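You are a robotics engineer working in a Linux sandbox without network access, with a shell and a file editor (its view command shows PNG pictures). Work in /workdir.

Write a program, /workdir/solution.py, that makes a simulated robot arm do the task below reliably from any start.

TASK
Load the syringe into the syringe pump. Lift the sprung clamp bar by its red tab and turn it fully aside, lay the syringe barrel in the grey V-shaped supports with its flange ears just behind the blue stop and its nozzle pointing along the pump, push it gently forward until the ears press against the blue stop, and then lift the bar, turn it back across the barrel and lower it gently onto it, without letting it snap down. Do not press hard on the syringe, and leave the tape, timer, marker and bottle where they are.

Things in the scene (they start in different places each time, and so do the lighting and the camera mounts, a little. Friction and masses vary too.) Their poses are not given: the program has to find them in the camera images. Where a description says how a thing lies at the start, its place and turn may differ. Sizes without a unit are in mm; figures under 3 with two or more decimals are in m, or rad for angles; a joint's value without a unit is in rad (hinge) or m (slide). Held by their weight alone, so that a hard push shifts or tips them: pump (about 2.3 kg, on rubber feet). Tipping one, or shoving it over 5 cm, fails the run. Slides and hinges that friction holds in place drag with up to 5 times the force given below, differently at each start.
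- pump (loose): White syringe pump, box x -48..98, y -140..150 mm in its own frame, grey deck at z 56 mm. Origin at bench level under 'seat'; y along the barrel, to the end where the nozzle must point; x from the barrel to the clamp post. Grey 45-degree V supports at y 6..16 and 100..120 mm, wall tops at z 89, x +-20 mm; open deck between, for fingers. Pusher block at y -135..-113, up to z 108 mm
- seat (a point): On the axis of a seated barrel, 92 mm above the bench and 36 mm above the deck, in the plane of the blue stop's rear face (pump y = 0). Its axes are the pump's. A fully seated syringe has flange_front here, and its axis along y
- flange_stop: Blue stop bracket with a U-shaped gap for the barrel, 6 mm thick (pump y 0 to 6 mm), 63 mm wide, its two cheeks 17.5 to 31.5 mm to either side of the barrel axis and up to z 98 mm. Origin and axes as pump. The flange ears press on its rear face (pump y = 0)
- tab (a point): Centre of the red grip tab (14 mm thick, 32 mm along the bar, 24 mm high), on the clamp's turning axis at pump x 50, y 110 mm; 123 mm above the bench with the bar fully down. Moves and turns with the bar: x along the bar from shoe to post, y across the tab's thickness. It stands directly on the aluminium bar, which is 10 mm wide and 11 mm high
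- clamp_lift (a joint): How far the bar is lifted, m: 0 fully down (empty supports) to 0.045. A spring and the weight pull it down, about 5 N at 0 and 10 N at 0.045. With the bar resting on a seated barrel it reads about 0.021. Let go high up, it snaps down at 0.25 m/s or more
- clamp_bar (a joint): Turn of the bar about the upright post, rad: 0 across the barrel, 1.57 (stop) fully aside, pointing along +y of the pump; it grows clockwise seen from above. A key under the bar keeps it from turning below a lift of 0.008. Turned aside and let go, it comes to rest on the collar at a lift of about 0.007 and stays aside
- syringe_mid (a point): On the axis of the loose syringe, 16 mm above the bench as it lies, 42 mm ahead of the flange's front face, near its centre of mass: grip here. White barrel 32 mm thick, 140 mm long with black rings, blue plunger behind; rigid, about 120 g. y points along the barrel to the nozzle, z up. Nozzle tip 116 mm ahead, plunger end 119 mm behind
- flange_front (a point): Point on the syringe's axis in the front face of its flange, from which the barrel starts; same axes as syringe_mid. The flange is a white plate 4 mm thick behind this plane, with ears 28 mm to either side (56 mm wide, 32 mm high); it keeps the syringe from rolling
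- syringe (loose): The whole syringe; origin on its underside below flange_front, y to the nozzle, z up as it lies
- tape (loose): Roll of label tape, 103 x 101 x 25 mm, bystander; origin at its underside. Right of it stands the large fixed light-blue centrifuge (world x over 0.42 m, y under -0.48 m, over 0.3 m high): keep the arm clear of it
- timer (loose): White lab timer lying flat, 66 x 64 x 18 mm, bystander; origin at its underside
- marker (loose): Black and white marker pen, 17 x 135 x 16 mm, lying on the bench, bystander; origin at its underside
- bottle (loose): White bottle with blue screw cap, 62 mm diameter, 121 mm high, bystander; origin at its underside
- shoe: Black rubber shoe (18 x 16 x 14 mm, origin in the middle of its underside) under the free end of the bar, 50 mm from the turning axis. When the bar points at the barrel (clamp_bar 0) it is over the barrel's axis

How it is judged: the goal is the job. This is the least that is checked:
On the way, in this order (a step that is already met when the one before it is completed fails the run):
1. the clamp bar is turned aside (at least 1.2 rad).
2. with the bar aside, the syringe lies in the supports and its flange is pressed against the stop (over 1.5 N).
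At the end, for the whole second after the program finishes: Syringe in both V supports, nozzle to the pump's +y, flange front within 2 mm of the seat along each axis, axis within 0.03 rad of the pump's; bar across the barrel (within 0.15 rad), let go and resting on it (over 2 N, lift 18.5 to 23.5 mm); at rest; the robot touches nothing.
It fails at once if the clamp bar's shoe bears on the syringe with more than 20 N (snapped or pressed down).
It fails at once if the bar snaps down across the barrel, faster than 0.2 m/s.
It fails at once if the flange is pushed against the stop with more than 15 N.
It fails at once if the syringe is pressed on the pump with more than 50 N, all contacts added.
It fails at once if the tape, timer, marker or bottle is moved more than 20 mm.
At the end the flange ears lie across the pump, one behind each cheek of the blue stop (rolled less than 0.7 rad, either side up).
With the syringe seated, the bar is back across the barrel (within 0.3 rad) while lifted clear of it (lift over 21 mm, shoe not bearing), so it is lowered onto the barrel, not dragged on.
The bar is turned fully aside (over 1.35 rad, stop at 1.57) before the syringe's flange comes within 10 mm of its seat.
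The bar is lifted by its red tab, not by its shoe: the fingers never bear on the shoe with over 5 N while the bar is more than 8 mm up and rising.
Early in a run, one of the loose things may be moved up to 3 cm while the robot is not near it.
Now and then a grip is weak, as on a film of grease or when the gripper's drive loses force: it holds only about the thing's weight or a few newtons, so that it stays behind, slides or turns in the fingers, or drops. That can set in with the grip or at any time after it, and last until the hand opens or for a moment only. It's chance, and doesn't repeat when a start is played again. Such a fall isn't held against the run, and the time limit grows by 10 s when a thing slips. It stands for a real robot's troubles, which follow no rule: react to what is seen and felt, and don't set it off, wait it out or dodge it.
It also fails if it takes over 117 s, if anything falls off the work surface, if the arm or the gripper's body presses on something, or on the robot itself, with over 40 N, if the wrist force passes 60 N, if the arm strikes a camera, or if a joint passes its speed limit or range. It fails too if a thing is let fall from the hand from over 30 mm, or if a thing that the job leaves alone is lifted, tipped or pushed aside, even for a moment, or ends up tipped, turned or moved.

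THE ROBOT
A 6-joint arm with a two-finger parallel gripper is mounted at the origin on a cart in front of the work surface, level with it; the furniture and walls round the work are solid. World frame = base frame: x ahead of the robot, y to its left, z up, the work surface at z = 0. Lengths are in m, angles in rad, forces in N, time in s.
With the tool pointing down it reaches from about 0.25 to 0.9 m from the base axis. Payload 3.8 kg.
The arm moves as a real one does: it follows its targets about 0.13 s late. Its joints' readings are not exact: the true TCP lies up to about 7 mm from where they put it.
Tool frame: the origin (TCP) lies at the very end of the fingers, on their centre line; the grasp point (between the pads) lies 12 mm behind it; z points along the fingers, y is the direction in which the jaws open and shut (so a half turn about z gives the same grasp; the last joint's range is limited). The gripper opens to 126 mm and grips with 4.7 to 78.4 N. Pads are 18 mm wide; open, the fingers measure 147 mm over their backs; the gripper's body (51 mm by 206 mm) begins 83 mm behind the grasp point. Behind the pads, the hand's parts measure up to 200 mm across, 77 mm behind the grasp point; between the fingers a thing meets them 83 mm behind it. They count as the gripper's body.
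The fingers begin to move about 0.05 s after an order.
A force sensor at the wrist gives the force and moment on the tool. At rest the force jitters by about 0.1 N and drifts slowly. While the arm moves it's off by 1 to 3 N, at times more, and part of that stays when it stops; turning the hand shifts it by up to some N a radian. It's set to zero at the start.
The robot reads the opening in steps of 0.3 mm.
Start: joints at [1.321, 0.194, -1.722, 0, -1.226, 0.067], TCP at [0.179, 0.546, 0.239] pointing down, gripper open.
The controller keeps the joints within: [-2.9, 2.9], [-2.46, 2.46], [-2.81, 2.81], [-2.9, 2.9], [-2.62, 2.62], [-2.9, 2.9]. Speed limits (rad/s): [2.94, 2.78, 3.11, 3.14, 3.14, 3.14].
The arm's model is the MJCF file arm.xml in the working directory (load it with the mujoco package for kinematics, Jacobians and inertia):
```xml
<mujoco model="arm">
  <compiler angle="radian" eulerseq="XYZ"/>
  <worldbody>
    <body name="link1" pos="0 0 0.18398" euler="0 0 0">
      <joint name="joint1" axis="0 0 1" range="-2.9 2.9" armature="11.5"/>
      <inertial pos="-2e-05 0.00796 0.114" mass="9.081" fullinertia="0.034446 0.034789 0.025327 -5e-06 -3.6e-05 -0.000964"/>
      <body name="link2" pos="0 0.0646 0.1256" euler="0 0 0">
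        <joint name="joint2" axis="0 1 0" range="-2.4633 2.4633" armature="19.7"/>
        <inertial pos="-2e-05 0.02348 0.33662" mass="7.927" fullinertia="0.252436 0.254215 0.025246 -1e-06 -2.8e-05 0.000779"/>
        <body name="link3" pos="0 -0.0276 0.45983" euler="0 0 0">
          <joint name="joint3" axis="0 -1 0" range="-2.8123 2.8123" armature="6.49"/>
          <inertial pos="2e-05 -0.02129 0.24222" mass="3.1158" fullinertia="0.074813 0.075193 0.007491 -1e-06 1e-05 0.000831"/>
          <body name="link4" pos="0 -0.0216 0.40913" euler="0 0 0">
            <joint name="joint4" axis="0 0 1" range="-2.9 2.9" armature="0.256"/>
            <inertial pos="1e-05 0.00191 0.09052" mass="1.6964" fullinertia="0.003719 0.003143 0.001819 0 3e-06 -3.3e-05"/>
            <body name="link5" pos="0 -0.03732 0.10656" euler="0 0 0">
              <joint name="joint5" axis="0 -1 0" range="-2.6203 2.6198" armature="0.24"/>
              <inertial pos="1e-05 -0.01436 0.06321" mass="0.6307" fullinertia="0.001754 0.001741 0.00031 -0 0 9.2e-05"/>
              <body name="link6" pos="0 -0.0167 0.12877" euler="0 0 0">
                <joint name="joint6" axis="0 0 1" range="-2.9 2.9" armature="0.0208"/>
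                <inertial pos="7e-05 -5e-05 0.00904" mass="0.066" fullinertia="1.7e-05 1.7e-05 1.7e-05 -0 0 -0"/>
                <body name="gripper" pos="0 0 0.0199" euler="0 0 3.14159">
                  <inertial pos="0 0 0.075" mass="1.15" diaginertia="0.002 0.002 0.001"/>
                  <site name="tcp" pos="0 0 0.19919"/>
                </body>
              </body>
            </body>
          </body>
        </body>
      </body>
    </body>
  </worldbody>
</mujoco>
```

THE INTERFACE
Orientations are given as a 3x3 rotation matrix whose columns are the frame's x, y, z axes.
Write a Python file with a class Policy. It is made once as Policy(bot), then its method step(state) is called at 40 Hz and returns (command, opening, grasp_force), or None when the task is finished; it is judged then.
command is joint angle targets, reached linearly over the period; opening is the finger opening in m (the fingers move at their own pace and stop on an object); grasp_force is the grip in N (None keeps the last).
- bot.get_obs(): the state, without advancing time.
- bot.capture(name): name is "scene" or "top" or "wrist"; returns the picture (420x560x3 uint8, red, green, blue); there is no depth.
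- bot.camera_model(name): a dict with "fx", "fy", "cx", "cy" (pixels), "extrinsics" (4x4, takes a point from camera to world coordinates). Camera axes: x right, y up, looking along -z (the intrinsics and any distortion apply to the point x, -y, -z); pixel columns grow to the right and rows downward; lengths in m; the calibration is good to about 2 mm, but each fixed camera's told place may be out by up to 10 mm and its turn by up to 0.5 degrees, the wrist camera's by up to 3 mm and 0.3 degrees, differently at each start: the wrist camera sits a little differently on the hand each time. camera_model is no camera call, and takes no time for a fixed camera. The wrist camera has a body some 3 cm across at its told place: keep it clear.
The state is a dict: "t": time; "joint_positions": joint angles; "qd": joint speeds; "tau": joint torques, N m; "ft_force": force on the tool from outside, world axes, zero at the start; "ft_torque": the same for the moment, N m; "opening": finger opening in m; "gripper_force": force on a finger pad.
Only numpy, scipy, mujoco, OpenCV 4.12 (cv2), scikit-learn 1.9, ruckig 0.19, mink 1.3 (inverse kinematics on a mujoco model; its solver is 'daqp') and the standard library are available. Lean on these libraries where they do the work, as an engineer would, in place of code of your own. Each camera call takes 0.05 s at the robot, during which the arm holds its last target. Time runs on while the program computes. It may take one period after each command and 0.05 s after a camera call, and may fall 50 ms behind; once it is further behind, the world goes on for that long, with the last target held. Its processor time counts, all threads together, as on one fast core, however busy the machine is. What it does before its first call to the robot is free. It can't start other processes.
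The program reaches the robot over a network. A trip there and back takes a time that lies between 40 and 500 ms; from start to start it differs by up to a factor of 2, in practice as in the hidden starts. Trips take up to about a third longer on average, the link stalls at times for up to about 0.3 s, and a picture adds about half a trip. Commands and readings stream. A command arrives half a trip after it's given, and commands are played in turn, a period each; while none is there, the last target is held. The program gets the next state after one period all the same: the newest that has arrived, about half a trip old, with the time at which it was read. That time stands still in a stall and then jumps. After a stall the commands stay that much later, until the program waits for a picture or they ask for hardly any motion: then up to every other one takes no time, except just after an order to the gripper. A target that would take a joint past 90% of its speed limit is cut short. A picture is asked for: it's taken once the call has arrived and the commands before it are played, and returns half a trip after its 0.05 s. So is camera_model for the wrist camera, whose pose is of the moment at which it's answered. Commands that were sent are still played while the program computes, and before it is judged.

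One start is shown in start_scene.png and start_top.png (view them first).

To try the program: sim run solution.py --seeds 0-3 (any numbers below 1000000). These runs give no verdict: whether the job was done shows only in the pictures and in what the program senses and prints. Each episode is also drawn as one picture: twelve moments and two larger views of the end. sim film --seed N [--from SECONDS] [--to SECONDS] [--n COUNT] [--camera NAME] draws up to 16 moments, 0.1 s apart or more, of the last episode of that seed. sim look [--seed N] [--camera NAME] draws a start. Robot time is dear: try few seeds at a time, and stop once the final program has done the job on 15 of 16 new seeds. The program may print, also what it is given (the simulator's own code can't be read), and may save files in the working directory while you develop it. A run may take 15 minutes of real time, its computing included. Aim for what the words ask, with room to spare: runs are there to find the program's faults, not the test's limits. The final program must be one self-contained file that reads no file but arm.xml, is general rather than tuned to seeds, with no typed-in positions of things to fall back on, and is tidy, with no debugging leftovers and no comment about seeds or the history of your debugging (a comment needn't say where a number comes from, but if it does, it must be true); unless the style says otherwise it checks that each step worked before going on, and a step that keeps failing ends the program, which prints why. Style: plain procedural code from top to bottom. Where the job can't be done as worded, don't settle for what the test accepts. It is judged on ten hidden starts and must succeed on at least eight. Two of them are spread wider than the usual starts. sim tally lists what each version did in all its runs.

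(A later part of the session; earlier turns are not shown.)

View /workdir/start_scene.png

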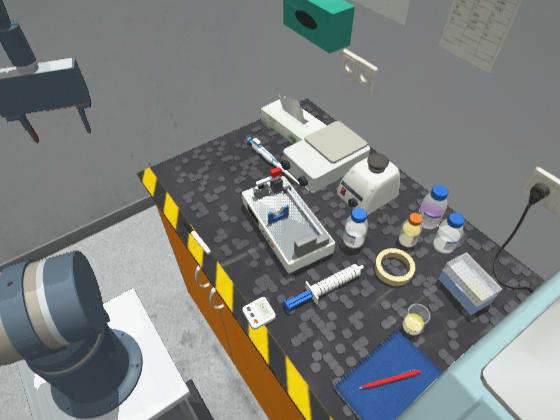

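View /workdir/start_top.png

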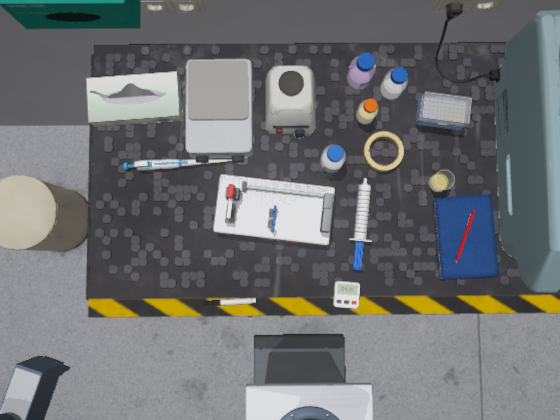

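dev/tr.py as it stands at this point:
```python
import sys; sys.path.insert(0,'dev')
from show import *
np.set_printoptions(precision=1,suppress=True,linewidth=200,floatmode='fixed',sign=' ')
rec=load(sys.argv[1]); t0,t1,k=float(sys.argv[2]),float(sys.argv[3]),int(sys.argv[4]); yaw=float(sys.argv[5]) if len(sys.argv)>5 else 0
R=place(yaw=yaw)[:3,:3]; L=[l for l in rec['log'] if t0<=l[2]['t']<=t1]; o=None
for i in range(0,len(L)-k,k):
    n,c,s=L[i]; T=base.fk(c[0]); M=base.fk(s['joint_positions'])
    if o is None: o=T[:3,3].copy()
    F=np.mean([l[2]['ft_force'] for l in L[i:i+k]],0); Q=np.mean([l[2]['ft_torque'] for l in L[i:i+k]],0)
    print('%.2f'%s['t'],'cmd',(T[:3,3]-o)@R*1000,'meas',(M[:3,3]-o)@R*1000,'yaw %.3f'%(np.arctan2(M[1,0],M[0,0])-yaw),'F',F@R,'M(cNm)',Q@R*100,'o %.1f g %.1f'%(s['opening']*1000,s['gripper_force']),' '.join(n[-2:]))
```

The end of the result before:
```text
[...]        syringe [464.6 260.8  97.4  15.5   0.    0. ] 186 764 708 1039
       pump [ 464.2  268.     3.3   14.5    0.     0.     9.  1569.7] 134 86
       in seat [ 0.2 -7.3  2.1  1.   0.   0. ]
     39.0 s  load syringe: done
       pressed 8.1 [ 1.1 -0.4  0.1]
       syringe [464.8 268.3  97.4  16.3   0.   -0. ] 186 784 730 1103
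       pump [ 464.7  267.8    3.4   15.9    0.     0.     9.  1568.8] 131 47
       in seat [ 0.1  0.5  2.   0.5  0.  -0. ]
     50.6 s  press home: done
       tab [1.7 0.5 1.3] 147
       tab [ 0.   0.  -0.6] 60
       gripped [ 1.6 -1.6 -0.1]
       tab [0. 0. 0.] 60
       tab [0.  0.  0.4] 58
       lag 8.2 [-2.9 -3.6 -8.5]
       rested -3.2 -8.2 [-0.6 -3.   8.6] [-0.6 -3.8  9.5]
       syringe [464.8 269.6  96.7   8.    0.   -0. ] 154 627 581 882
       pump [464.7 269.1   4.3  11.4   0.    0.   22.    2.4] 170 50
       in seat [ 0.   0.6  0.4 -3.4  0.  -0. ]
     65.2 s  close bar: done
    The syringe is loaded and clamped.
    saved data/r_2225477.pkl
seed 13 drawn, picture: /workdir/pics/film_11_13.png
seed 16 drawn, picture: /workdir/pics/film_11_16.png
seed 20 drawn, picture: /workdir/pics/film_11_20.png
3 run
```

```bash
cd /workdir && python dev/tr.py data/r_2225535.pkl 9.5 18.6 5 | cut -c1-175; echo; python dev/tr.py data/r_2225477.pkl 57.5 63.5 3 | cut -c1-175
```

View /workdir/pics/film_11_13.png

```text
9.52 cmd [ 0.0  0.0  0.0] meas [  3.4   1.3  22.5] yaw -0.094 F [ 0.8  0.4  0.2] M(cNm) [-0.4 -0.0 -1.5] o 36.0 g 0.0 move:507 command:467
9.64 cmd [ 0.0  0.0 -3.7] meas [  0.9   0.4  15.0] yaw -0.094 F [ 0.9  0.5  0.5] M(cNm) [-1.0  1.8 -1.8] o 36.0 g 0.0 move:507 command:467
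9.77 cmd [ 0.0  0.0 -4.7] meas [  0.8   0.3  10.0] yaw -0.094 F [ 0.9  0.7  0.9] M(cNm) [-0.2 -0.6 -1.6] o 36.0 g 0.0 move:507 command:467
9.89 cmd [ 0.0  0.0 -6.9] meas [ 0.5  0.2  2.2] yaw -0.094 F [ 0.9  0.5  0.0] M(cNm) [-0.1  0.3 -2.2] o 36.0 g 0.0 move:507 command:467
10.02 cmd [ 0.0  0.0 -8.7] meas [-0.7 -0.2 -3.8] yaw -0.094 F [ 0.6  0.6 -0.1] M(cNm) [-0.3  0.6 -1.4] o 36.0 g 0.0 move:507 command:467
10.14 cmd [ 0.0  0.0 -8.7] meas [-0.1 -0.0 -4.7] yaw -0.094 F [ 0.9  0.6  0.2] M(cNm) [-0.1 -0.4 -1.7] o 36.0 g 0.0 wait_until:483 hold:474
10.27 cmd [ 0.0  0.0 -8.7] meas [ 0.5  0.2 -5.9] yaw -0.094 F [ 0.6  0.6  0.3] M(cNm) [-0.4 -0.2 -2.2] o 36.0 g 0.0 wait_until:483 hold:474
10.39 cmd [ 0.0  0.0 -8.7] meas [-0.1 -0.0 -8.4] yaw -0.094 F [ 0.5  0.5  0.1] M(cNm) [-1.0  0.6 -2.0] o 36.0 g 0.0 settle:492 hold:474
10.52 cmd [ 0.0  0.0 -8.7] meas [-0.2 -0.1 -9.0] yaw -0.094 F [ 0.5  0.5  0.3] M(cNm) [-0.1 -0.1 -2.0] o 36.0 g 0.0 settle:492 hold:474
10.64 cmd [ 0.0  0.0 -8.7] meas [-0.2 -0.1 -9.0] yaw -0.094 F [ 0.7  0.5  0.1] M(cNm) [-0.1  0.2 -1.5] o 36.0 g 0.0 wait_until:483 hold:474
10.77 cmd [ 0.0  0.0 -8.7] meas [-0.2 -0.0 -9.0] yaw -0.094 F [ 0.6  0.5  0.1] M(cNm) [-0.2  0.1 -2.4] o 36.0 g 0.0 wait_until:483 hold:474
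10.89 cmd [ 0.0  0.0 -8.7] meas [-0.2 -0.0 -8.9] yaw -0.094 F [ 0.6  0.5  0.1] M(cNm) [-0.3 -0.4 -1.6] o 35.6 g 0.0 wait_until:483 hold:474
11.02 cmd [ 0.0  0.0 -8.7] meas [-0.2 -0.1 -9.0] yaw -0.094 F [-0.0  3.8  0.2] M(cNm) [ 75.6  13.5   1.3] o 15.1 g 0.0 wait_until:483 hold:474
11.14 cmd [ 0.0  0.0 -8.7] meas [-0.1  0.3 -8.9] yaw -0.093 F [-0.1  2.9  0.3] M(cNm) [ 58.4  13.9   1.9] o 13.8 g 30.0 wrist_view:566 hold:474
11.68 cmd [ 0.0  0.0 -6.5] meas [-0.1  0.3 -9.0] yaw -0.093 F [-0.0  2.9  0.3] M(cNm) [ 58.0  14.4   2.1] o 13.8 g 30.0 move:507 command:467
11.80 cmd [ 0.0  0.0 -1.5] meas [-0.1  0.3 -9.0] yaw -0.093 F [-0.1  2.9  0.4] M(cNm) [ 58.4  14.2   2.2] o 13.8 g 30.0 move:507 command:467
11.93 cmd [ 0.0  0.0  3.5] meas [-0.1  0.3 -9.0] yaw -0.093 F [-0.0  2.9  0.3] M(cNm) [ 58.6  13.8   2.3] o 13.8 g 30.0 move:507 command:467
12.04 cmd [ 0.0  0.0  7.7] meas [-0.1  0.3 -9.0] yaw -0.093 F [ 1.6  3.6 -0.8] M(cNm) [ 74.8 -24.7   2.2] o 13.8 g 30.0 move:507 command:467
12.18 cmd [ 0.0  0.0  8.0] meas [-0.7  0.1 -8.7] yaw -0.093 F [ 5.4  5.2 -6.9] M(cNm) [ 112.0 -117.8    5.2] o 13.8 g 30.0 wrist_view:566 hold:474
12.30 cmd [ 0.0  0.0  8.0] meas [-1.3 -0.1 -4.6] yaw -0.093 F [ 4.4  4.4 -7.2] M(cNm) [ 98.4 -99.0   6.1] o 13.8 g 30.0 wrist_view:566 hold:474
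12.43 cmd [ 0.0  0.0  8.0] meas [-1.2 -0.1  0.0] yaw -0.093 F [ 4.1  4.4 -7.1] M(cNm) [ 94.1 -89.9   6.1] o 13.8 g 30.0 wrist_view:566 hold:474
12.55 cmd [ 0.0  0.0  8.0] meas [-1.2 -0.1  2.4] yaw -0.093 F [ 3.9  4.0 -7.4] M(cNm) [ 90.8 -82.4   7.0] o 13.8 g 30.0 wrist_view:566 hold:474
12.67 cmd [ 0.0  0.0  8.0] meas [-1.2 -0.1  4.1] yaw -0.093 F [ 0.9  2.4 -7.2] M(cNm) [ 59.1 -14.0   7.5] o 13.8 g 30.0 wrist_view:566 hold:474
13.21 cmd [ 0.0  0.0  8.0] meas [-0.9 -0.0  7.6] yaw -0.093 F [-1.0  1.6 -6.9] M(cNm) [ 39.0  30.1   6.7] o 13.8 g 30.0 move:507 command:467
13.33 cmd [ 0.0  0.0  8.0] meas [-0.9  0.0  7.8] yaw -0.093 F [-1.4  1.4 -7.1] M(cNm) [ 35.3  37.2   7.2] o 13.8 g 30.0 move:507 command:467
13.45 cmd [ 0.0  0.0  8.0] meas [-0.9  0.0  7.8] yaw -0.093 F [-1.7  1.2 -7.1] M(cNm) [ 32.9  44.0   7.1] o 13.8 g 30.0 move:507 command:467
13.58 cmd [ 0.0  0.0  8.0] meas [-0.8  0.0  7.9] yaw -0.106 F [-1.9  1.5 -7.7] M(cNm) [ 36.3  50.8   7.3] o 13.8 g 30.0 move:507 command:467
13.71 cmd [ 0.0  0.0  8.0] meas [-0.8  0.1  7.9] yaw -0.159 F [-1.5  2.2 -7.1] M(cNm) [ 51.8  53.3   6.7] o 13.8 g 30.0 move:507 command:467
13.83 cmd [ 0.0  0.0  8.0] meas [-0.8  0.1  7.9] yaw -0.247 F [-1.9  2.9 -7.3] M(cNm) [ 71.2  55.1   7.0] o 13.8 g 30.0 move:507 command:467
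13.96 cmd [ 0.0  0.0  8.0] meas [-0.8  0.1  7.9] yaw -0.345 F [-2.2  3.7 -7.2] M(cNm) [ 89.9  56.2   6.8] o 13.8 g 30.0 move:507 command:467
14.08 cmd [ 0.0  0.0  8.0] meas [-0.8  0.1  8.0] yaw -0.445 F [-2.1  4.4 -7.4] M(cNm) [ 107.9   55.7    5.7] o 13.8 g 30.0 move:507 command:467
14.21 cmd [ 0.0  0.0  8.0] meas [-0.7  0.2  8.0] yaw -0.545 F [-1.8  4.7 -8.0] M(cNm) [ 117.4   49.8    6.3] o 13.8 g 30.0 move:507 command:467
14.33 cmd [ 0.0  0.0  8.0] meas [-0.6  0.2  8.1] yaw -0.645 F [-0.9  4.8 -7.7] M(cNm) [ 116.4   40.3    4.4] o 13.8 g 30.0 move:507 command:467
14.46 cmd [ 0.0  0.0  8.0] meas [-0.6  0.2  8.1] yaw -0.745 F [-0.9  5.0 -8.0] M(cNm) [ 126.8   36.7    4.9] o 13.8 g 30.0 move:507 command:467
14.58 cmd [ 0.0  0.0  8.0] meas [-0.5  0.2  8.2] yaw -0.845 F [-0.8  5.1 -8.0] M(cNm) [ 138.0   33.1    5.2] o 13.8 g 30.0 move:507 command:467
14.71 cmd [ 0.0  0.0  8.0] meas [-0.5  0.2  8.2] yaw -0.945 F [-1.2  5.7 -7.3] M(cNm) [ 146.6   29.1    5.1] o 13.8 g 30.0 move:507 command:467
14.83 cmd [ 0.0  0.0  8.0] meas [-0.4  0.3  8.3] yaw -1.045 F [-1.2  5.7 -7.6] M(cNm) [ 153.5   23.6    5.4] o 13.8 g 30.0 move:507 command:467
14.95 cmd [ 0.0  0.0  8.0] meas [-0.4  0.3  8.3] yaw -1.138 F [-0.5  6.0 -7.6] M(cNm) [ 158.6   17.7    5.6] o 13.8 g 30.0 move:507 command:467
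15.07 cmd [ 0.0  0.0  8.0] meas [-0.3  0.3  8.4] yaw -1.238 F [-0.5  6.2 -7.5] M(cNm) [ 163.3   11.5    4.8] o 13.8 g 30.0 move:507 command:467
15.21 cmd [ 0.0  0.0  8.0] meas [-0.3  0.3  8.4] yaw -1.345 F [-0.0  6.1 -7.4] M(cNm) [ 164.7    4.4    4.7] o 13.8 g 30.0 move:507 command:467
15.33 cmd [ 0.0  0.0  8.0] meas [-0.2  0.3  8.5] yaw -1.445 F [ 0.3  6.5 -7.0] M(cNm) [162.9  -2.1   4.6] o 13.8 g 30.0 move:507 command:467
15.46 cmd [ 0.0  0.0  8.0] meas [-0.2  0.3  8.5] yaw -1.543 F [ 0.6  5.8 -7.7] M(cNm) [152.3 -12.2   4.3] o 13.8 g 30.0 wrist_view:566 hold:474
15.58 cmd [ 0.0  0.0  8.0] meas [-0.1  0.4  8.5] yaw -1.621 F [ 0.8  5.3 -7.7] M(cNm) [151.1 -15.5   4.0] o 13.8 g 30.0 wrist_view:566 hold:474
15.71 cmd [ 0.0  0.0  8.0] meas [-0.1  0.4  8.5] yaw -1.653 F [ 1.0  5.6 -7.7] M(cNm) [150.3 -16.9   4.3] o 13.8 g 30.0 wrist_view:566 hold:474
15.83 cmd [ 0.0  0.0  8.0] meas [-0.1  0.4  8.6] yaw -1.661 F [ 1.0  5.7 -7.7] M(cNm) [150.5 -17.6   4.2] o 13.8 g 30.0 wrist_view:566 hold:474
15.96 cmd [ 0.0  0.0  8.0] meas [-0.1  0.4  8.6] yaw -1.662 F [ 1.0  5.6 -7.6] M(cNm) [150.1 -16.7   5.5] o 13.8 g 30.0 move:507 command:467
16.49 cmd [ 0.0  0.0  4.7] meas [-0.1  0.4  8.6] yaw -1.662 F [ 1.0  5.8 -7.6] M(cNm) [149.5 -16.2   6.0] o 13.8 g 30.0 move:507 command:467
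16.62 cmd [ 0.0  0.0 -1.0] meas [-0.1  0.4  8.5] yaw -1.662 F [ 1.0  5.7 -7.6] M(cNm) [149.7 -16.8   6.3] o 13.8 g 30.0 move:507 command:467
16.73 cmd [ 0.0  0.0 -6.0] meas [-0.1  0.3  8.6] yaw -1.662 F [ 0.9  5.6 -7.6] M(cNm) [149.4 -17.6   6.1] o 13.8 g 30.0 move:507 command:467
16.87 cmd [ 0.0  0.0 -6.5] meas [-0.1  0.3  8.5] yaw -1.662 F [-2.0  2.9 -7.1] M(cNm) [ 92.0  61.2   1.3] o 13.8 g 30.0 wait_until:483 hold:474
16.99 cmd [ 0.0  0.0 -6.5] meas [ 1.3  0.8  8.2] yaw -1.662 F [-3.8 -2.6 -5.8] M(cNm) [-38.5 119.4 -12.4] o 13.8 g 30.0 wait_until:483 hold:474
17.12 cmd [ 0.0  0.0 -6.5] meas [ 1.8  1.0  4.1] yaw -1.663 F [-3.0 -2.3 -5.7] M(cNm) [-31.6  94.1 -12.6] o 13.8 g 30.0 wait_until:483 hold:474
17.23 cmd [ 0.0  0.0 -6.5] meas [ 1.8  1.0  1.0] yaw -1.663 F [-1.8 -1.6 -5.2] M(cNm) [-21.9  69.6 -11.8] o 13.8 g 30.0 wait_until:483 hold:474
17.36 cmd [ 0.0  0.0 -6.5] meas [ 1.7  0.9 -2.0] yaw -1.663 F [-2.9 -1.0 13.9] M(cNm) [ -5.2  88.9 -11.5] o 13.8 g 30.0 wait_until:483 hold:474
17.49 cmd [ 0.0  0.0 -6.5] meas [ 1.8  1.0 -2.2] yaw -1.663 F [-3.4 -0.9 16.8] M(cNm) [ -7.1  99.5 -11.7] o 13.8 g 30.0 settle:492 hold:474
17.62 cmd [ 0.0  0.0 -6.5] meas [ 1.8  1.0 -2.2] yaw -1.663 F [-3.4 -1.0 16.8] M(cNm) [ -7.1 100.1 -12.1] o 13.8 g 30.0 lower_bar:652 hold:474
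17.74 cmd [ 0.0  0.0 -6.5] meas [ 1.8  0.9 -2.2] yaw -1.663 F [-2.8 -1.2 15.3] M(cNm) [-13.0  83.7 -10.1] o 13.8 g 30.0 wait_until:483 hold:474
17.87 cmd [ 0.0  0.0 -6.5] meas [ 1.8  1.0 -2.4] yaw -1.663 F [-1.8 -1.8  7.2] M(cNm) [-47.1  57.1  -1.7] o 14.1 g 4.7 wait_until:483 hold:474
17.99 cmd [ 0.0  0.0 -6.5] meas [ 1.9  1.0 -2.4] yaw -1.663 F [ 1.0  0.4  0.6] M(cNm) [-0.9  3.0 -2.0] o 14.1 g 0.6 wait_until:483 hold:474
18.12 cmd [ 0.0  0.0 -6.5] meas [ 2.1  1.1 -3.4] yaw -1.663 F [ 1.2  0.1  0.2] M(cNm) [ 0.4 -1.2 -2.7] o 31.9 g 0.0 wait_until:483 hold:474
18.24 cmd [ 0.0  0.0 -5.1] meas [ 0.8  0.6 -5.3] yaw -1.663 F [ 1.1  0.3 -0.2] M(cNm) [-1.0  0.4 -2.8] o 35.6 g 0.0 move:507 command:467
18.37 cmd [-0.0 -0.0  7.3] meas [ 0.2  0.4 -6.1] yaw -1.663 F [ 1.0  0.4 -0.1] M(cNm) [-0.2 -0.5 -3.1] o 36.0 g 0.0 move:507 command:467

57.52 cmd [ 0.0  0.0  0.0] meas [-1.5 -1.1 -7.1] yaw -0.949 F [ 1.1  4.8 -8.5] M(cNm) [132.7 -54.9  -9.2] o 13.8 g 30.1 move:507 command:467
57.59 cmd [ 0.0 -0.0 -0.0] meas [-1.5 -1.1 -7.1] yaw -0.889 F [ 0.9  4.2 -8.5] M(cNm) [125.9 -44.4  -9.0] o 13.8 g 30.1 move:507 command:467
57.67 cmd [ 0.0  0.0 -0.0] meas [-1.6 -1.2 -7.1] yaw -0.829 F [ 0.4  4.4 -7.9] M(cNm) [117.6 -35.2  -9.4] o 13.8 g 30.1 move:507 command:467
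57.74 cmd [ 0.0  0.0  0.0] meas [-1.6 -1.2 -7.1] yaw -0.769 F [ 0.1  3.6 -8.0] M(cNm) [109.8 -26.7  -8.9] o 13.8 g 30.1 move:507 command:467
57.82 cmd [ 0.0  0.0  0.0] meas [-1.6 -1.2 -7.1] yaw -0.709 F [-0.2  3.9 -8.6] M(cNm) [114.3 -32.0  -8.6] o 13.8 g 30.1 move:507 command:467
57.89 cmd [ 0.0 -0.0 -0.0] meas [-1.7 -1.3 -7.1] yaw -0.649 F [-0.3  3.7 -8.8] M(cNm) [118.1 -37.3  -9.0] o 13.8 g 30.2 move:507 command:467
57.97 cmd [ 0.0  0.0 -0.0] meas [-1.7 -1.3 -7.1] yaw -0.589 F [-0.1  3.3 -9.0] M(cNm) [106.9 -30.6  -8.6] o 13.8 g 30.1 move:507 command:467
58.04 cmd [ 0.0  0.0 -0.0] meas [-1.7 -1.3 -7.2] yaw -0.529 F [-0.5  2.4 -8.7] M(cNm) [ 96.4 -23.6  -8.5] o 13.8 g 30.1 move:507 command:467
58.12 cmd [-0.0  0.0 -0.0] meas [-1.7 -1.3 -7.2] yaw -0.469 F [-0.8  2.2 -8.5] M(cNm) [ 85.8 -19.2  -8.7] o 13.8 g 30.1 move:507 command:467
58.19 cmd [ 0.0  0.0 -0.0] meas [-1.8 -1.4 -7.2] yaw -0.409 F [ 0.6  2.5 -9.4] M(cNm) [ 95.4 -37.0  -8.8] o 13.8 g 30.1 move:507 command:467
58.27 cmd [ 0.0  0.0 -0.0] meas [-1.9 -1.4 -7.2] yaw -0.349 F [ 0.8  2.5 -8.5] M(cNm) [ 86.2 -36.9  -9.0] o 13.8 g 30.1 move:507 command:467
58.34 cmd [ 0.0  0.0 -0.0] meas [-1.9 -1.4 -7.1] yaw -0.289 F [ 0.1  2.2 -7.9] M(cNm) [ 72.4 -34.8  -9.4] o 13.8 g 30.1 move:507 command:467
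58.41 cmd [ 0.0  0.0 -0.0] meas [-1.9 -1.5 -7.2] yaw -0.235 F [ 0.4  0.8 -7.9] M(cNm) [ 58.8 -32.8  -8.9] o 13.8 g 30.1 move:507 command:467
58.48 cmd [ 0.0  0.0 -0.0] meas [-1.9 -1.5 -7.2] yaw -0.175 F [ 0.4  0.2 -8.0] M(cNm) [ 43.6 -33.9  -8.9] o 13.8 g 30.1 move:507 command:467
58.57 cmd [ 0.0  0.0  0.0] meas [-1.9 -1.5 -7.2] yaw -0.110 F [ 0.4 -0.1 -8.9] M(cNm) [ 39.2 -45.2  -9.0] o 13.8 g 30.1 move:507 command:467
58.63 cmd [ 0.0  0.0  0.0] meas [-2.0 -1.6 -7.2] yaw -0.063 F [ 0.9  0.1 -8.8] M(cNm) [ 40.4 -55.5  -7.9] o 13.8 g 30.1 wrist_view:566 hold:474
58.72 cmd [ 0.0  0.0  0.0] meas [-2.0 -1.6 -7.2] yaw -0.019 F [ 0.8 -0.2 -8.9] M(cNm) [ 29.0 -49.6  -7.5] o 13.8 g 30.0 wrist_view:566 hold:474
58.79 cmd [ 0.0  0.0  0.0] meas [-2.0 -1.6 -7.2] yaw 0.002 F [ 2.0  1.0 -9.5] M(cNm) [ 49.0 -70.7  -7.5] o 13.8 g 30.0 wrist_view:566 hold:474
58.87 cmd [ 0.0  0.0  0.0] meas [-2.1 -1.7 -6.7] yaw 0.011 F [ 1.7  0.3 -9.7] M(cNm) [ 39.3 -65.8  -7.9] o 13.8 g 30.0 wrist_view:566 hold:474
58.94 cmd [ 0.0  0.0  0.0] meas [-2.0 -1.6 -5.0] yaw 0.014 F [ 0.3 -1.8 -9.6] M(cNm) [ -6.1 -32.1  -8.5] o 13.8 g 30.0 wrist_view:566 hold:474
59.02 cmd [ 0.0  0.0  0.0] meas [-1.9 -1.5 -3.3] yaw 0.015 F [-1.5 -3.3 -9.4] M(cNm) [-47.5   0.5  -8.4] o 13.8 g 30.0 wrist_view:566 hold:474
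59.09 cmd [ 0.0  0.0  0.0] meas [-1.8 -1.4 -2.3] yaw 0.016 F [-2.8 -4.6 -9.5] M(cNm) [-79.0  28.2  -8.9] o 13.8 g 30.0 wrist_view:566 hold:474
59.48 cmd [ 0.0  0.0 -0.2] meas [-1.7 -1.4 -1.5] yaw 0.016 F [-3.2 -5.3 -9.4] M(cNm) [-91.9  38.5  -8.5] o 13.8 g 30.0 move:507 command:467
59.55 cmd [-0.0 -0.0 -2.3] meas [-1.7 -1.4 -1.5] yaw 0.016 F [-3.1 -5.3 -9.5] M(cNm) [-92.2  38.7  -8.6] o 13.8 g 30.0 move:507 command:467
59.62 cmd [-0.0 -0.0 -5.6] meas [-1.7 -1.4 -1.5] yaw 0.016 F [-3.1 -5.2 -9.4] M(cNm) [-91.7  38.9  -8.8] o 13.8 g 30.0 move:507 command:467
59.70 cmd [-0.0 -0.0 -9.0] meas [-1.7 -1.4 -1.5] yaw 0.016 F [-3.2 -5.3 -9.4] M(cNm) [-91.4  39.1  -8.7] o 13.8 g 30.0 move:507 command:467
59.77 cmd [ -0.0  -0.0 -12.3] meas [-1.7 -1.4 -1.5] yaw 0.016 F [-3.1 -5.4 -9.3] M(cNm) [-92.3  39.5  -8.4] o 13.8 g 30.0 move:507 command:467
59.85 cmd [ -0.0  -0.0 -14.4] meas [-1.7 -1.4 -1.5] yaw 0.016 F [-3.2 -5.3 -9.4] M(cNm) [-92.0  39.4  -8.5] o 13.8 g 30.0 move:507 command:467
59.92 cmd [  0.0   0.0 -14.5] meas [-1.7 -1.4 -1.5] yaw 0.016 F [-4.0 -6.1 -9.2] M(cNm) [-112.7   58.9   -8.8] o 13.8 g 30.0 wait_until:483 hold:474
60.00 cmd [  0.0   0.0 -14.5] meas [-0.8 -0.6 -1.5] yaw 0.016 F [-3.4 -4.8 -8.5] M(cNm) [-107.4   61.8   -9.1] o 13.8 g 30.0 wait_until:483 hold:474
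60.07 cmd [  0.0   0.0 -14.5] meas [ 0.7  0.6 -2.1] yaw 0.016 F [-3.3 -4.5 -8.1] M(cNm) [-112.7   66.6   -8.3] o 13.8 g 30.0 wait_until:483 hold:474
60.15 cmd [  0.0   0.0 -14.5] meas [ 0.9  0.8 -4.3] yaw 0.016 F [-3.0 -4.3 -8.5] M(cNm) [-98.4  51.8  -8.2] o 13.8 g 30.0 wait_until:483 hold:474
60.23 cmd [  0.0   0.0 -14.5] meas [ 0.9  0.8 -5.6] yaw 0.016 F [-2.7 -4.3 -8.7] M(cNm) [-95.3  49.8  -9.0] o 13.8 g 30.0 wait_until:483 hold:474
60.30 cmd [  0.0   0.0 -14.5] meas [ 0.9  0.8 -6.1] yaw 0.016 F [-2.8 -4.4 -8.6] M(cNm) [-99.5  52.4  -9.3] o 13.8 g 30.0 wait_until:483 hold:474
60.38 cmd [  0.0   0.0 -14.5] meas [ 0.9  0.8 -6.3] yaw 0.016 F [-2.7 -4.3 -8.7] M(cNm) [-98.4  51.7  -8.4] o 13.8 g 30.0 wait_until:483 hold:474
60.45 cmd [  0.0   0.0 -14.5] meas [ 0.9  0.8 -6.3] yaw 0.016 F [-2.8 -4.4 -8.7] M(cNm) [-98.4  52.3  -8.1] o 13.8 g 30.0 wait_until:483 hold:474
60.52 cmd [  0.0   0.0 -14.5] meas [ 0.9  0.8 -6.3] yaw 0.016 F [-2.8 -4.4 -8.8] M(cNm) [-98.4  52.3  -8.6] o 13.8 g 30.0 wait_until:483 hold:474
60.60 cmd [  0.0   0.0 -14.5] meas [ 0.9  0.8 -6.3] yaw 0.016 F [-2.8 -4.4 -8.7] M(cNm) [-99.3  52.2  -8.6] o 13.8 g 30.0 wait_until:483 hold:474
60.67 cmd [  0.0   0.0 -14.5] meas [ 0.9  0.8 -6.3] yaw 0.016 F [-2.8 -4.4 -8.7] M(cNm) [-99.4  52.2  -9.1] o 13.8 g 30.0 wait_until:483 hold:474
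60.75 cmd [  0.0   0.0 -14.5] meas [ 0.9  0.8 -6.3] yaw 0.016 F [-2.7 -4.4 -8.8] M(cNm) [-98.8  52.9  -8.5] o 13.8 g 30.0 wait_until:483 hold:474
60.83 cmd [  0.0   0.0 -14.5] meas [ 0.9  0.8 -6.3] yaw 0.016 F [-2.8 -4.5 -8.7] M(cNm) [-98.7  52.4  -8.4] o 13.8 g 30.0 wait_until:483 hold:474
60.90 cmd [  0.0   0.0 -14.5] meas [ 0.9  0.8 -6.3] yaw 0.016 F [-2.8 -4.5 -8.6] M(cNm) [-98.9  52.8  -8.8] o 13.8 g 30.0 wait_until:483 hold:474
60.98 cmd [  0.0   0.0 -14.5] meas [ 0.9  0.8 -6.3] yaw 0.016 F [-2.8 -4.4 -8.7] M(cNm) [-98.8  52.3  -8.5] o 13.8 g 30.0 wait_until:483 hold:474
61.05 cmd [  0.0   0.0 -14.5] meas [ 0.9  0.8 -6.3] yaw 0.016 F [-2.8 -4.5 -8.7] M(cNm) [-99.1  53.0  -9.3] o 13.8 g 30.0 wait_until:483 hold:474
61.12 cmd [  0.0   0.0 -14.5] meas [ 0.9  0.8 -6.3] yaw 0.016 F [-2.8 -4.4 -8.6] M(cNm) [-99.4  52.3  -8.4] o 13.8 g 30.0 wait_until:483 hold:474
61.20 cmd [  0.0   0.0 -14.5] meas [ 0.9  0.8 -6.3] yaw 0.016 F [-2.8 -4.4 -8.7] M(cNm) [-99.0  52.9  -9.1] o 13.8 g 30.0 wait_until:483 hold:474
61.27 cmd [  0.0   0.0 -14.5] meas [ 0.9  0.8 -6.3] yaw 0.016 F [-2.7 -4.4 -8.7] M(cNm) [-99.2  52.8  -8.6] o 13.8 g 30.0 wait_until:483 hold:474
61.35 cmd [  0.0   0.0 -14.5] meas [ 0.9  0.8 -6.3] yaw 0.016 F [-2.8 -4.4 -8.8] M(cNm) [-99.1  52.5  -8.9] o 13.8 g 30.0 wait_until:483 hold:474
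61.42 cmd [  0.0   0.0 -14.5] meas [ 0.9  0.8 -6.3] yaw 0.016 F [-2.8 -4.5 -8.7] M(cNm) [-98.7  52.9  -8.8] o 13.8 g 30.0 settle:492 hold:474
61.50 cmd [  0.0   0.0 -14.5] meas [ 0.9  0.8 -6.3] yaw 0.016 F [-2.7 -4.4 -8.7] M(cNm) [-99.0  51.9  -8.4] o 13.8 g 30.0 settle:492 hold:474
61.58 cmd [  0.0   0.0 -14.5] meas [ 0.9  0.8 -6.3] yaw 0.016 F [-2.7 -4.4 -8.8] M(cNm) [-98.5  53.1  -8.3] o 13.8 g 30.0 settle:492 hold:474
61.65 cmd [ -0.0  -0.0 -14.7] meas [ 0.9  0.8 -6.3] yaw 0.016 F [-2.8 -4.4 -8.6] M(cNm) [-99.7  52.7  -8.6] o 13.8 g 30.0 move:507 command:467
61.73 cmd [ -0.0  -0.0 -15.5] meas [ 0.9  0.8 -6.3] yaw 0.016 F [-2.8 -4.5 -8.7] M(cNm) [-98.6  52.8  -8.1] o 13.8 g 30.0 move:507 command:467
61.79 cmd [ -0.0  -0.0 -16.4] meas [ 0.9  0.8 -6.3] yaw 0.016 F [-2.8 -4.0 -8.7] M(cNm) [-79.3  62.7  -5.7] o 13.8 g 30.0 move:507 command:467
61.88 cmd [ -0.0  -0.0 -17.3] meas [ 1.1  1.0 -6.4] yaw 0.016 F [-3.4 -4.4 -7.8] M(cNm) [-82.5  86.1  -4.9] o 14.1 g 4.7 move:507 command:467
61.95 cmd [ -0.0  -0.0 -18.2] meas [ 1.0  0.9 -7.3] yaw 0.016 F [-2.8 -3.7 -7.7] M(cNm) [-67.3  71.4  -5.8] o 14.1 g 4.7 move:507 command:467
62.02 cmd [ -0.0  -0.0 -19.1] meas [ 1.0  0.9 -8.2] yaw 0.016 F [-2.7 -3.8 -7.5] M(cNm) [-71.7  74.8  -5.6] o 14.1 g 4.7 move:507 command:467
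62.10 cmd [ -0.0  -0.0 -20.0] meas [ 1.0  0.9 -9.5] yaw 0.016 F [-2.6 -3.7 -7.6] M(cNm) [-70.3  72.7  -5.3] o 14.1 g 4.7 move:507 command:467
62.17 cmd [ -0.0  -0.0 -20.9] meas [  1.0   0.9 -11.1] yaw 0.016 F [-2.5 -3.1 -7.7] M(cNm) [-62.3  64.2  -5.7] o 14.1 g 4.7 move:507 command:467
62.20 cmd [ -0.0  -0.0 -21.8] meas [  1.0   0.9 -11.6] yaw 0.016 F [-2.6 -3.0 -7.3] M(cNm) [-57.8  60.9  -6.2] o 14.1 g 4.7 move:507 command:467
62.33 cmd [ -0.0  -0.0 -22.6] meas [  0.9   0.8 -15.0] yaw 0.016 F [-1.7 -2.1 -6.7] M(cNm) [-40.7  41.3  -6.4] o 14.1 g 4.7 move:507 command:467
62.40 cmd [  0.0   0.0 -22.7] meas [  0.9   0.8 -17.0] yaw 0.016 F [-0.2 -2.8  4.5] M(cNm) [-53.4  20.4  -4.5] o 14.1 g 4.7 lower_bar:652 hold:474
62.48 cmd [  0.0   0.0 -22.7] meas [  1.1   0.9 -17.5] yaw 0.016 F [-0.4 -4.6  9.3] M(cNm) [-94.5  23.3  -3.6] o 14.1 g 4.7 lower_bar:652 hold:474
62.55 cmd [  0.0   0.0 -22.7] meas [  1.2   1.0 -17.9] yaw 0.016 F [-1.1 -5.6  9.0] M(cNm) [-115.4   33.5   -2.4] o 14.1 g 4.7 wait_until:483 hold:474
62.62 cmd [  0.0   0.0 -22.7] meas [  1.5   1.0 -18.3] yaw 0.016 F [-1.6 -5.2  8.9] M(cNm) [-105.1   43.3   -3.5] o 14.1 g 4.7 wait_until:483 hold:474
62.70 cmd [  0.0   0.0 -22.7] meas [  1.7   1.0 -19.0] yaw 0.016 F [-0.3 -3.6  6.1] M(cNm) [-69.8  15.2  -1.9] o 14.1 g 4.7 wait_until:483 hold:474
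62.77 cmd [  0.0   0.0 -22.7] meas [  2.0   1.3 -19.7] yaw 0.016 F [ 1.0 -0.2 -0.0] M(cNm) [ 0.3 -2.5  1.5] o 17.8 g 0.0 wait_until:483 hold:474
62.85 cmd [  0.0   0.0 -22.7] meas [  1.8   1.2 -20.4] yaw 0.016 F [ 0.7 -0.2 -0.1] M(cNm) [-0.8 -0.4  1.3] o 30.2 g 0.0 wait_until:483 hold:474
62.92 cmd [  0.0   0.0 -22.7] meas [  1.3   0.7 -21.3] yaw 0.016 F [ 0.5 -0.2 -0.0] M(cNm) [-1.6 -1.0  1.6] o 34.9 g 0.0 move:507 command:467
63.00 cmd [ -0.0  -0.0 -21.4] meas [  0.9   0.4 -21.8] yaw 0.016 F [ 0.7 -0.1 -0.1] M(cNm) [-0.8 -0.8  1.8] o 35.6 g 0.0 move:507 command:467
63.08 cmd [ -0.0  -0.0 -15.7] meas [  0.7   0.2 -22.2] yaw 0.016 F [ 0.6 -0.2 -0.2] M(cNm) [-0.9 -1.0  2.2] o 36.0 g 0.0 move:507 command:467
63.15 cmd [-0.0 -0.0 -5.4] meas [  0.6   0.1 -22.4] yaw 0.016 F [ 0.9 -0.1 -0.3] M(cNm) [-0.3 -0.7  1.3] o 36.0 g 0.0 move:507 command:467
63.23 cmd [-0.0 -0.0  6.4] meas [  0.6   0.1 -22.4] yaw 0.016 F [ 0.8 -0.1 -0.2] M(cNm) [-0.0 -1.4  0.9] o 36.0 g 0.0 move:507 command:467
63.30 cmd [-0.0 -0.0 16.5] meas [  0.6   0.1 -22.4] yaw 0.016 F [ 1.1  0.2 -0.2] M(cNm) [ 2.2 -3.4  1.0] o 36.0 g 0.0 move:507 command:467
63.38 cmd [-0.0 -0.0 21.7] meas [ -0.3  -0.6 -22.4] yaw 0.016 F [ 0.8 -0.4 -1.2] M(cNm) [ 0.9 -3.0  1.7] o 36.0 g 0.0 move:507 command:467
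```

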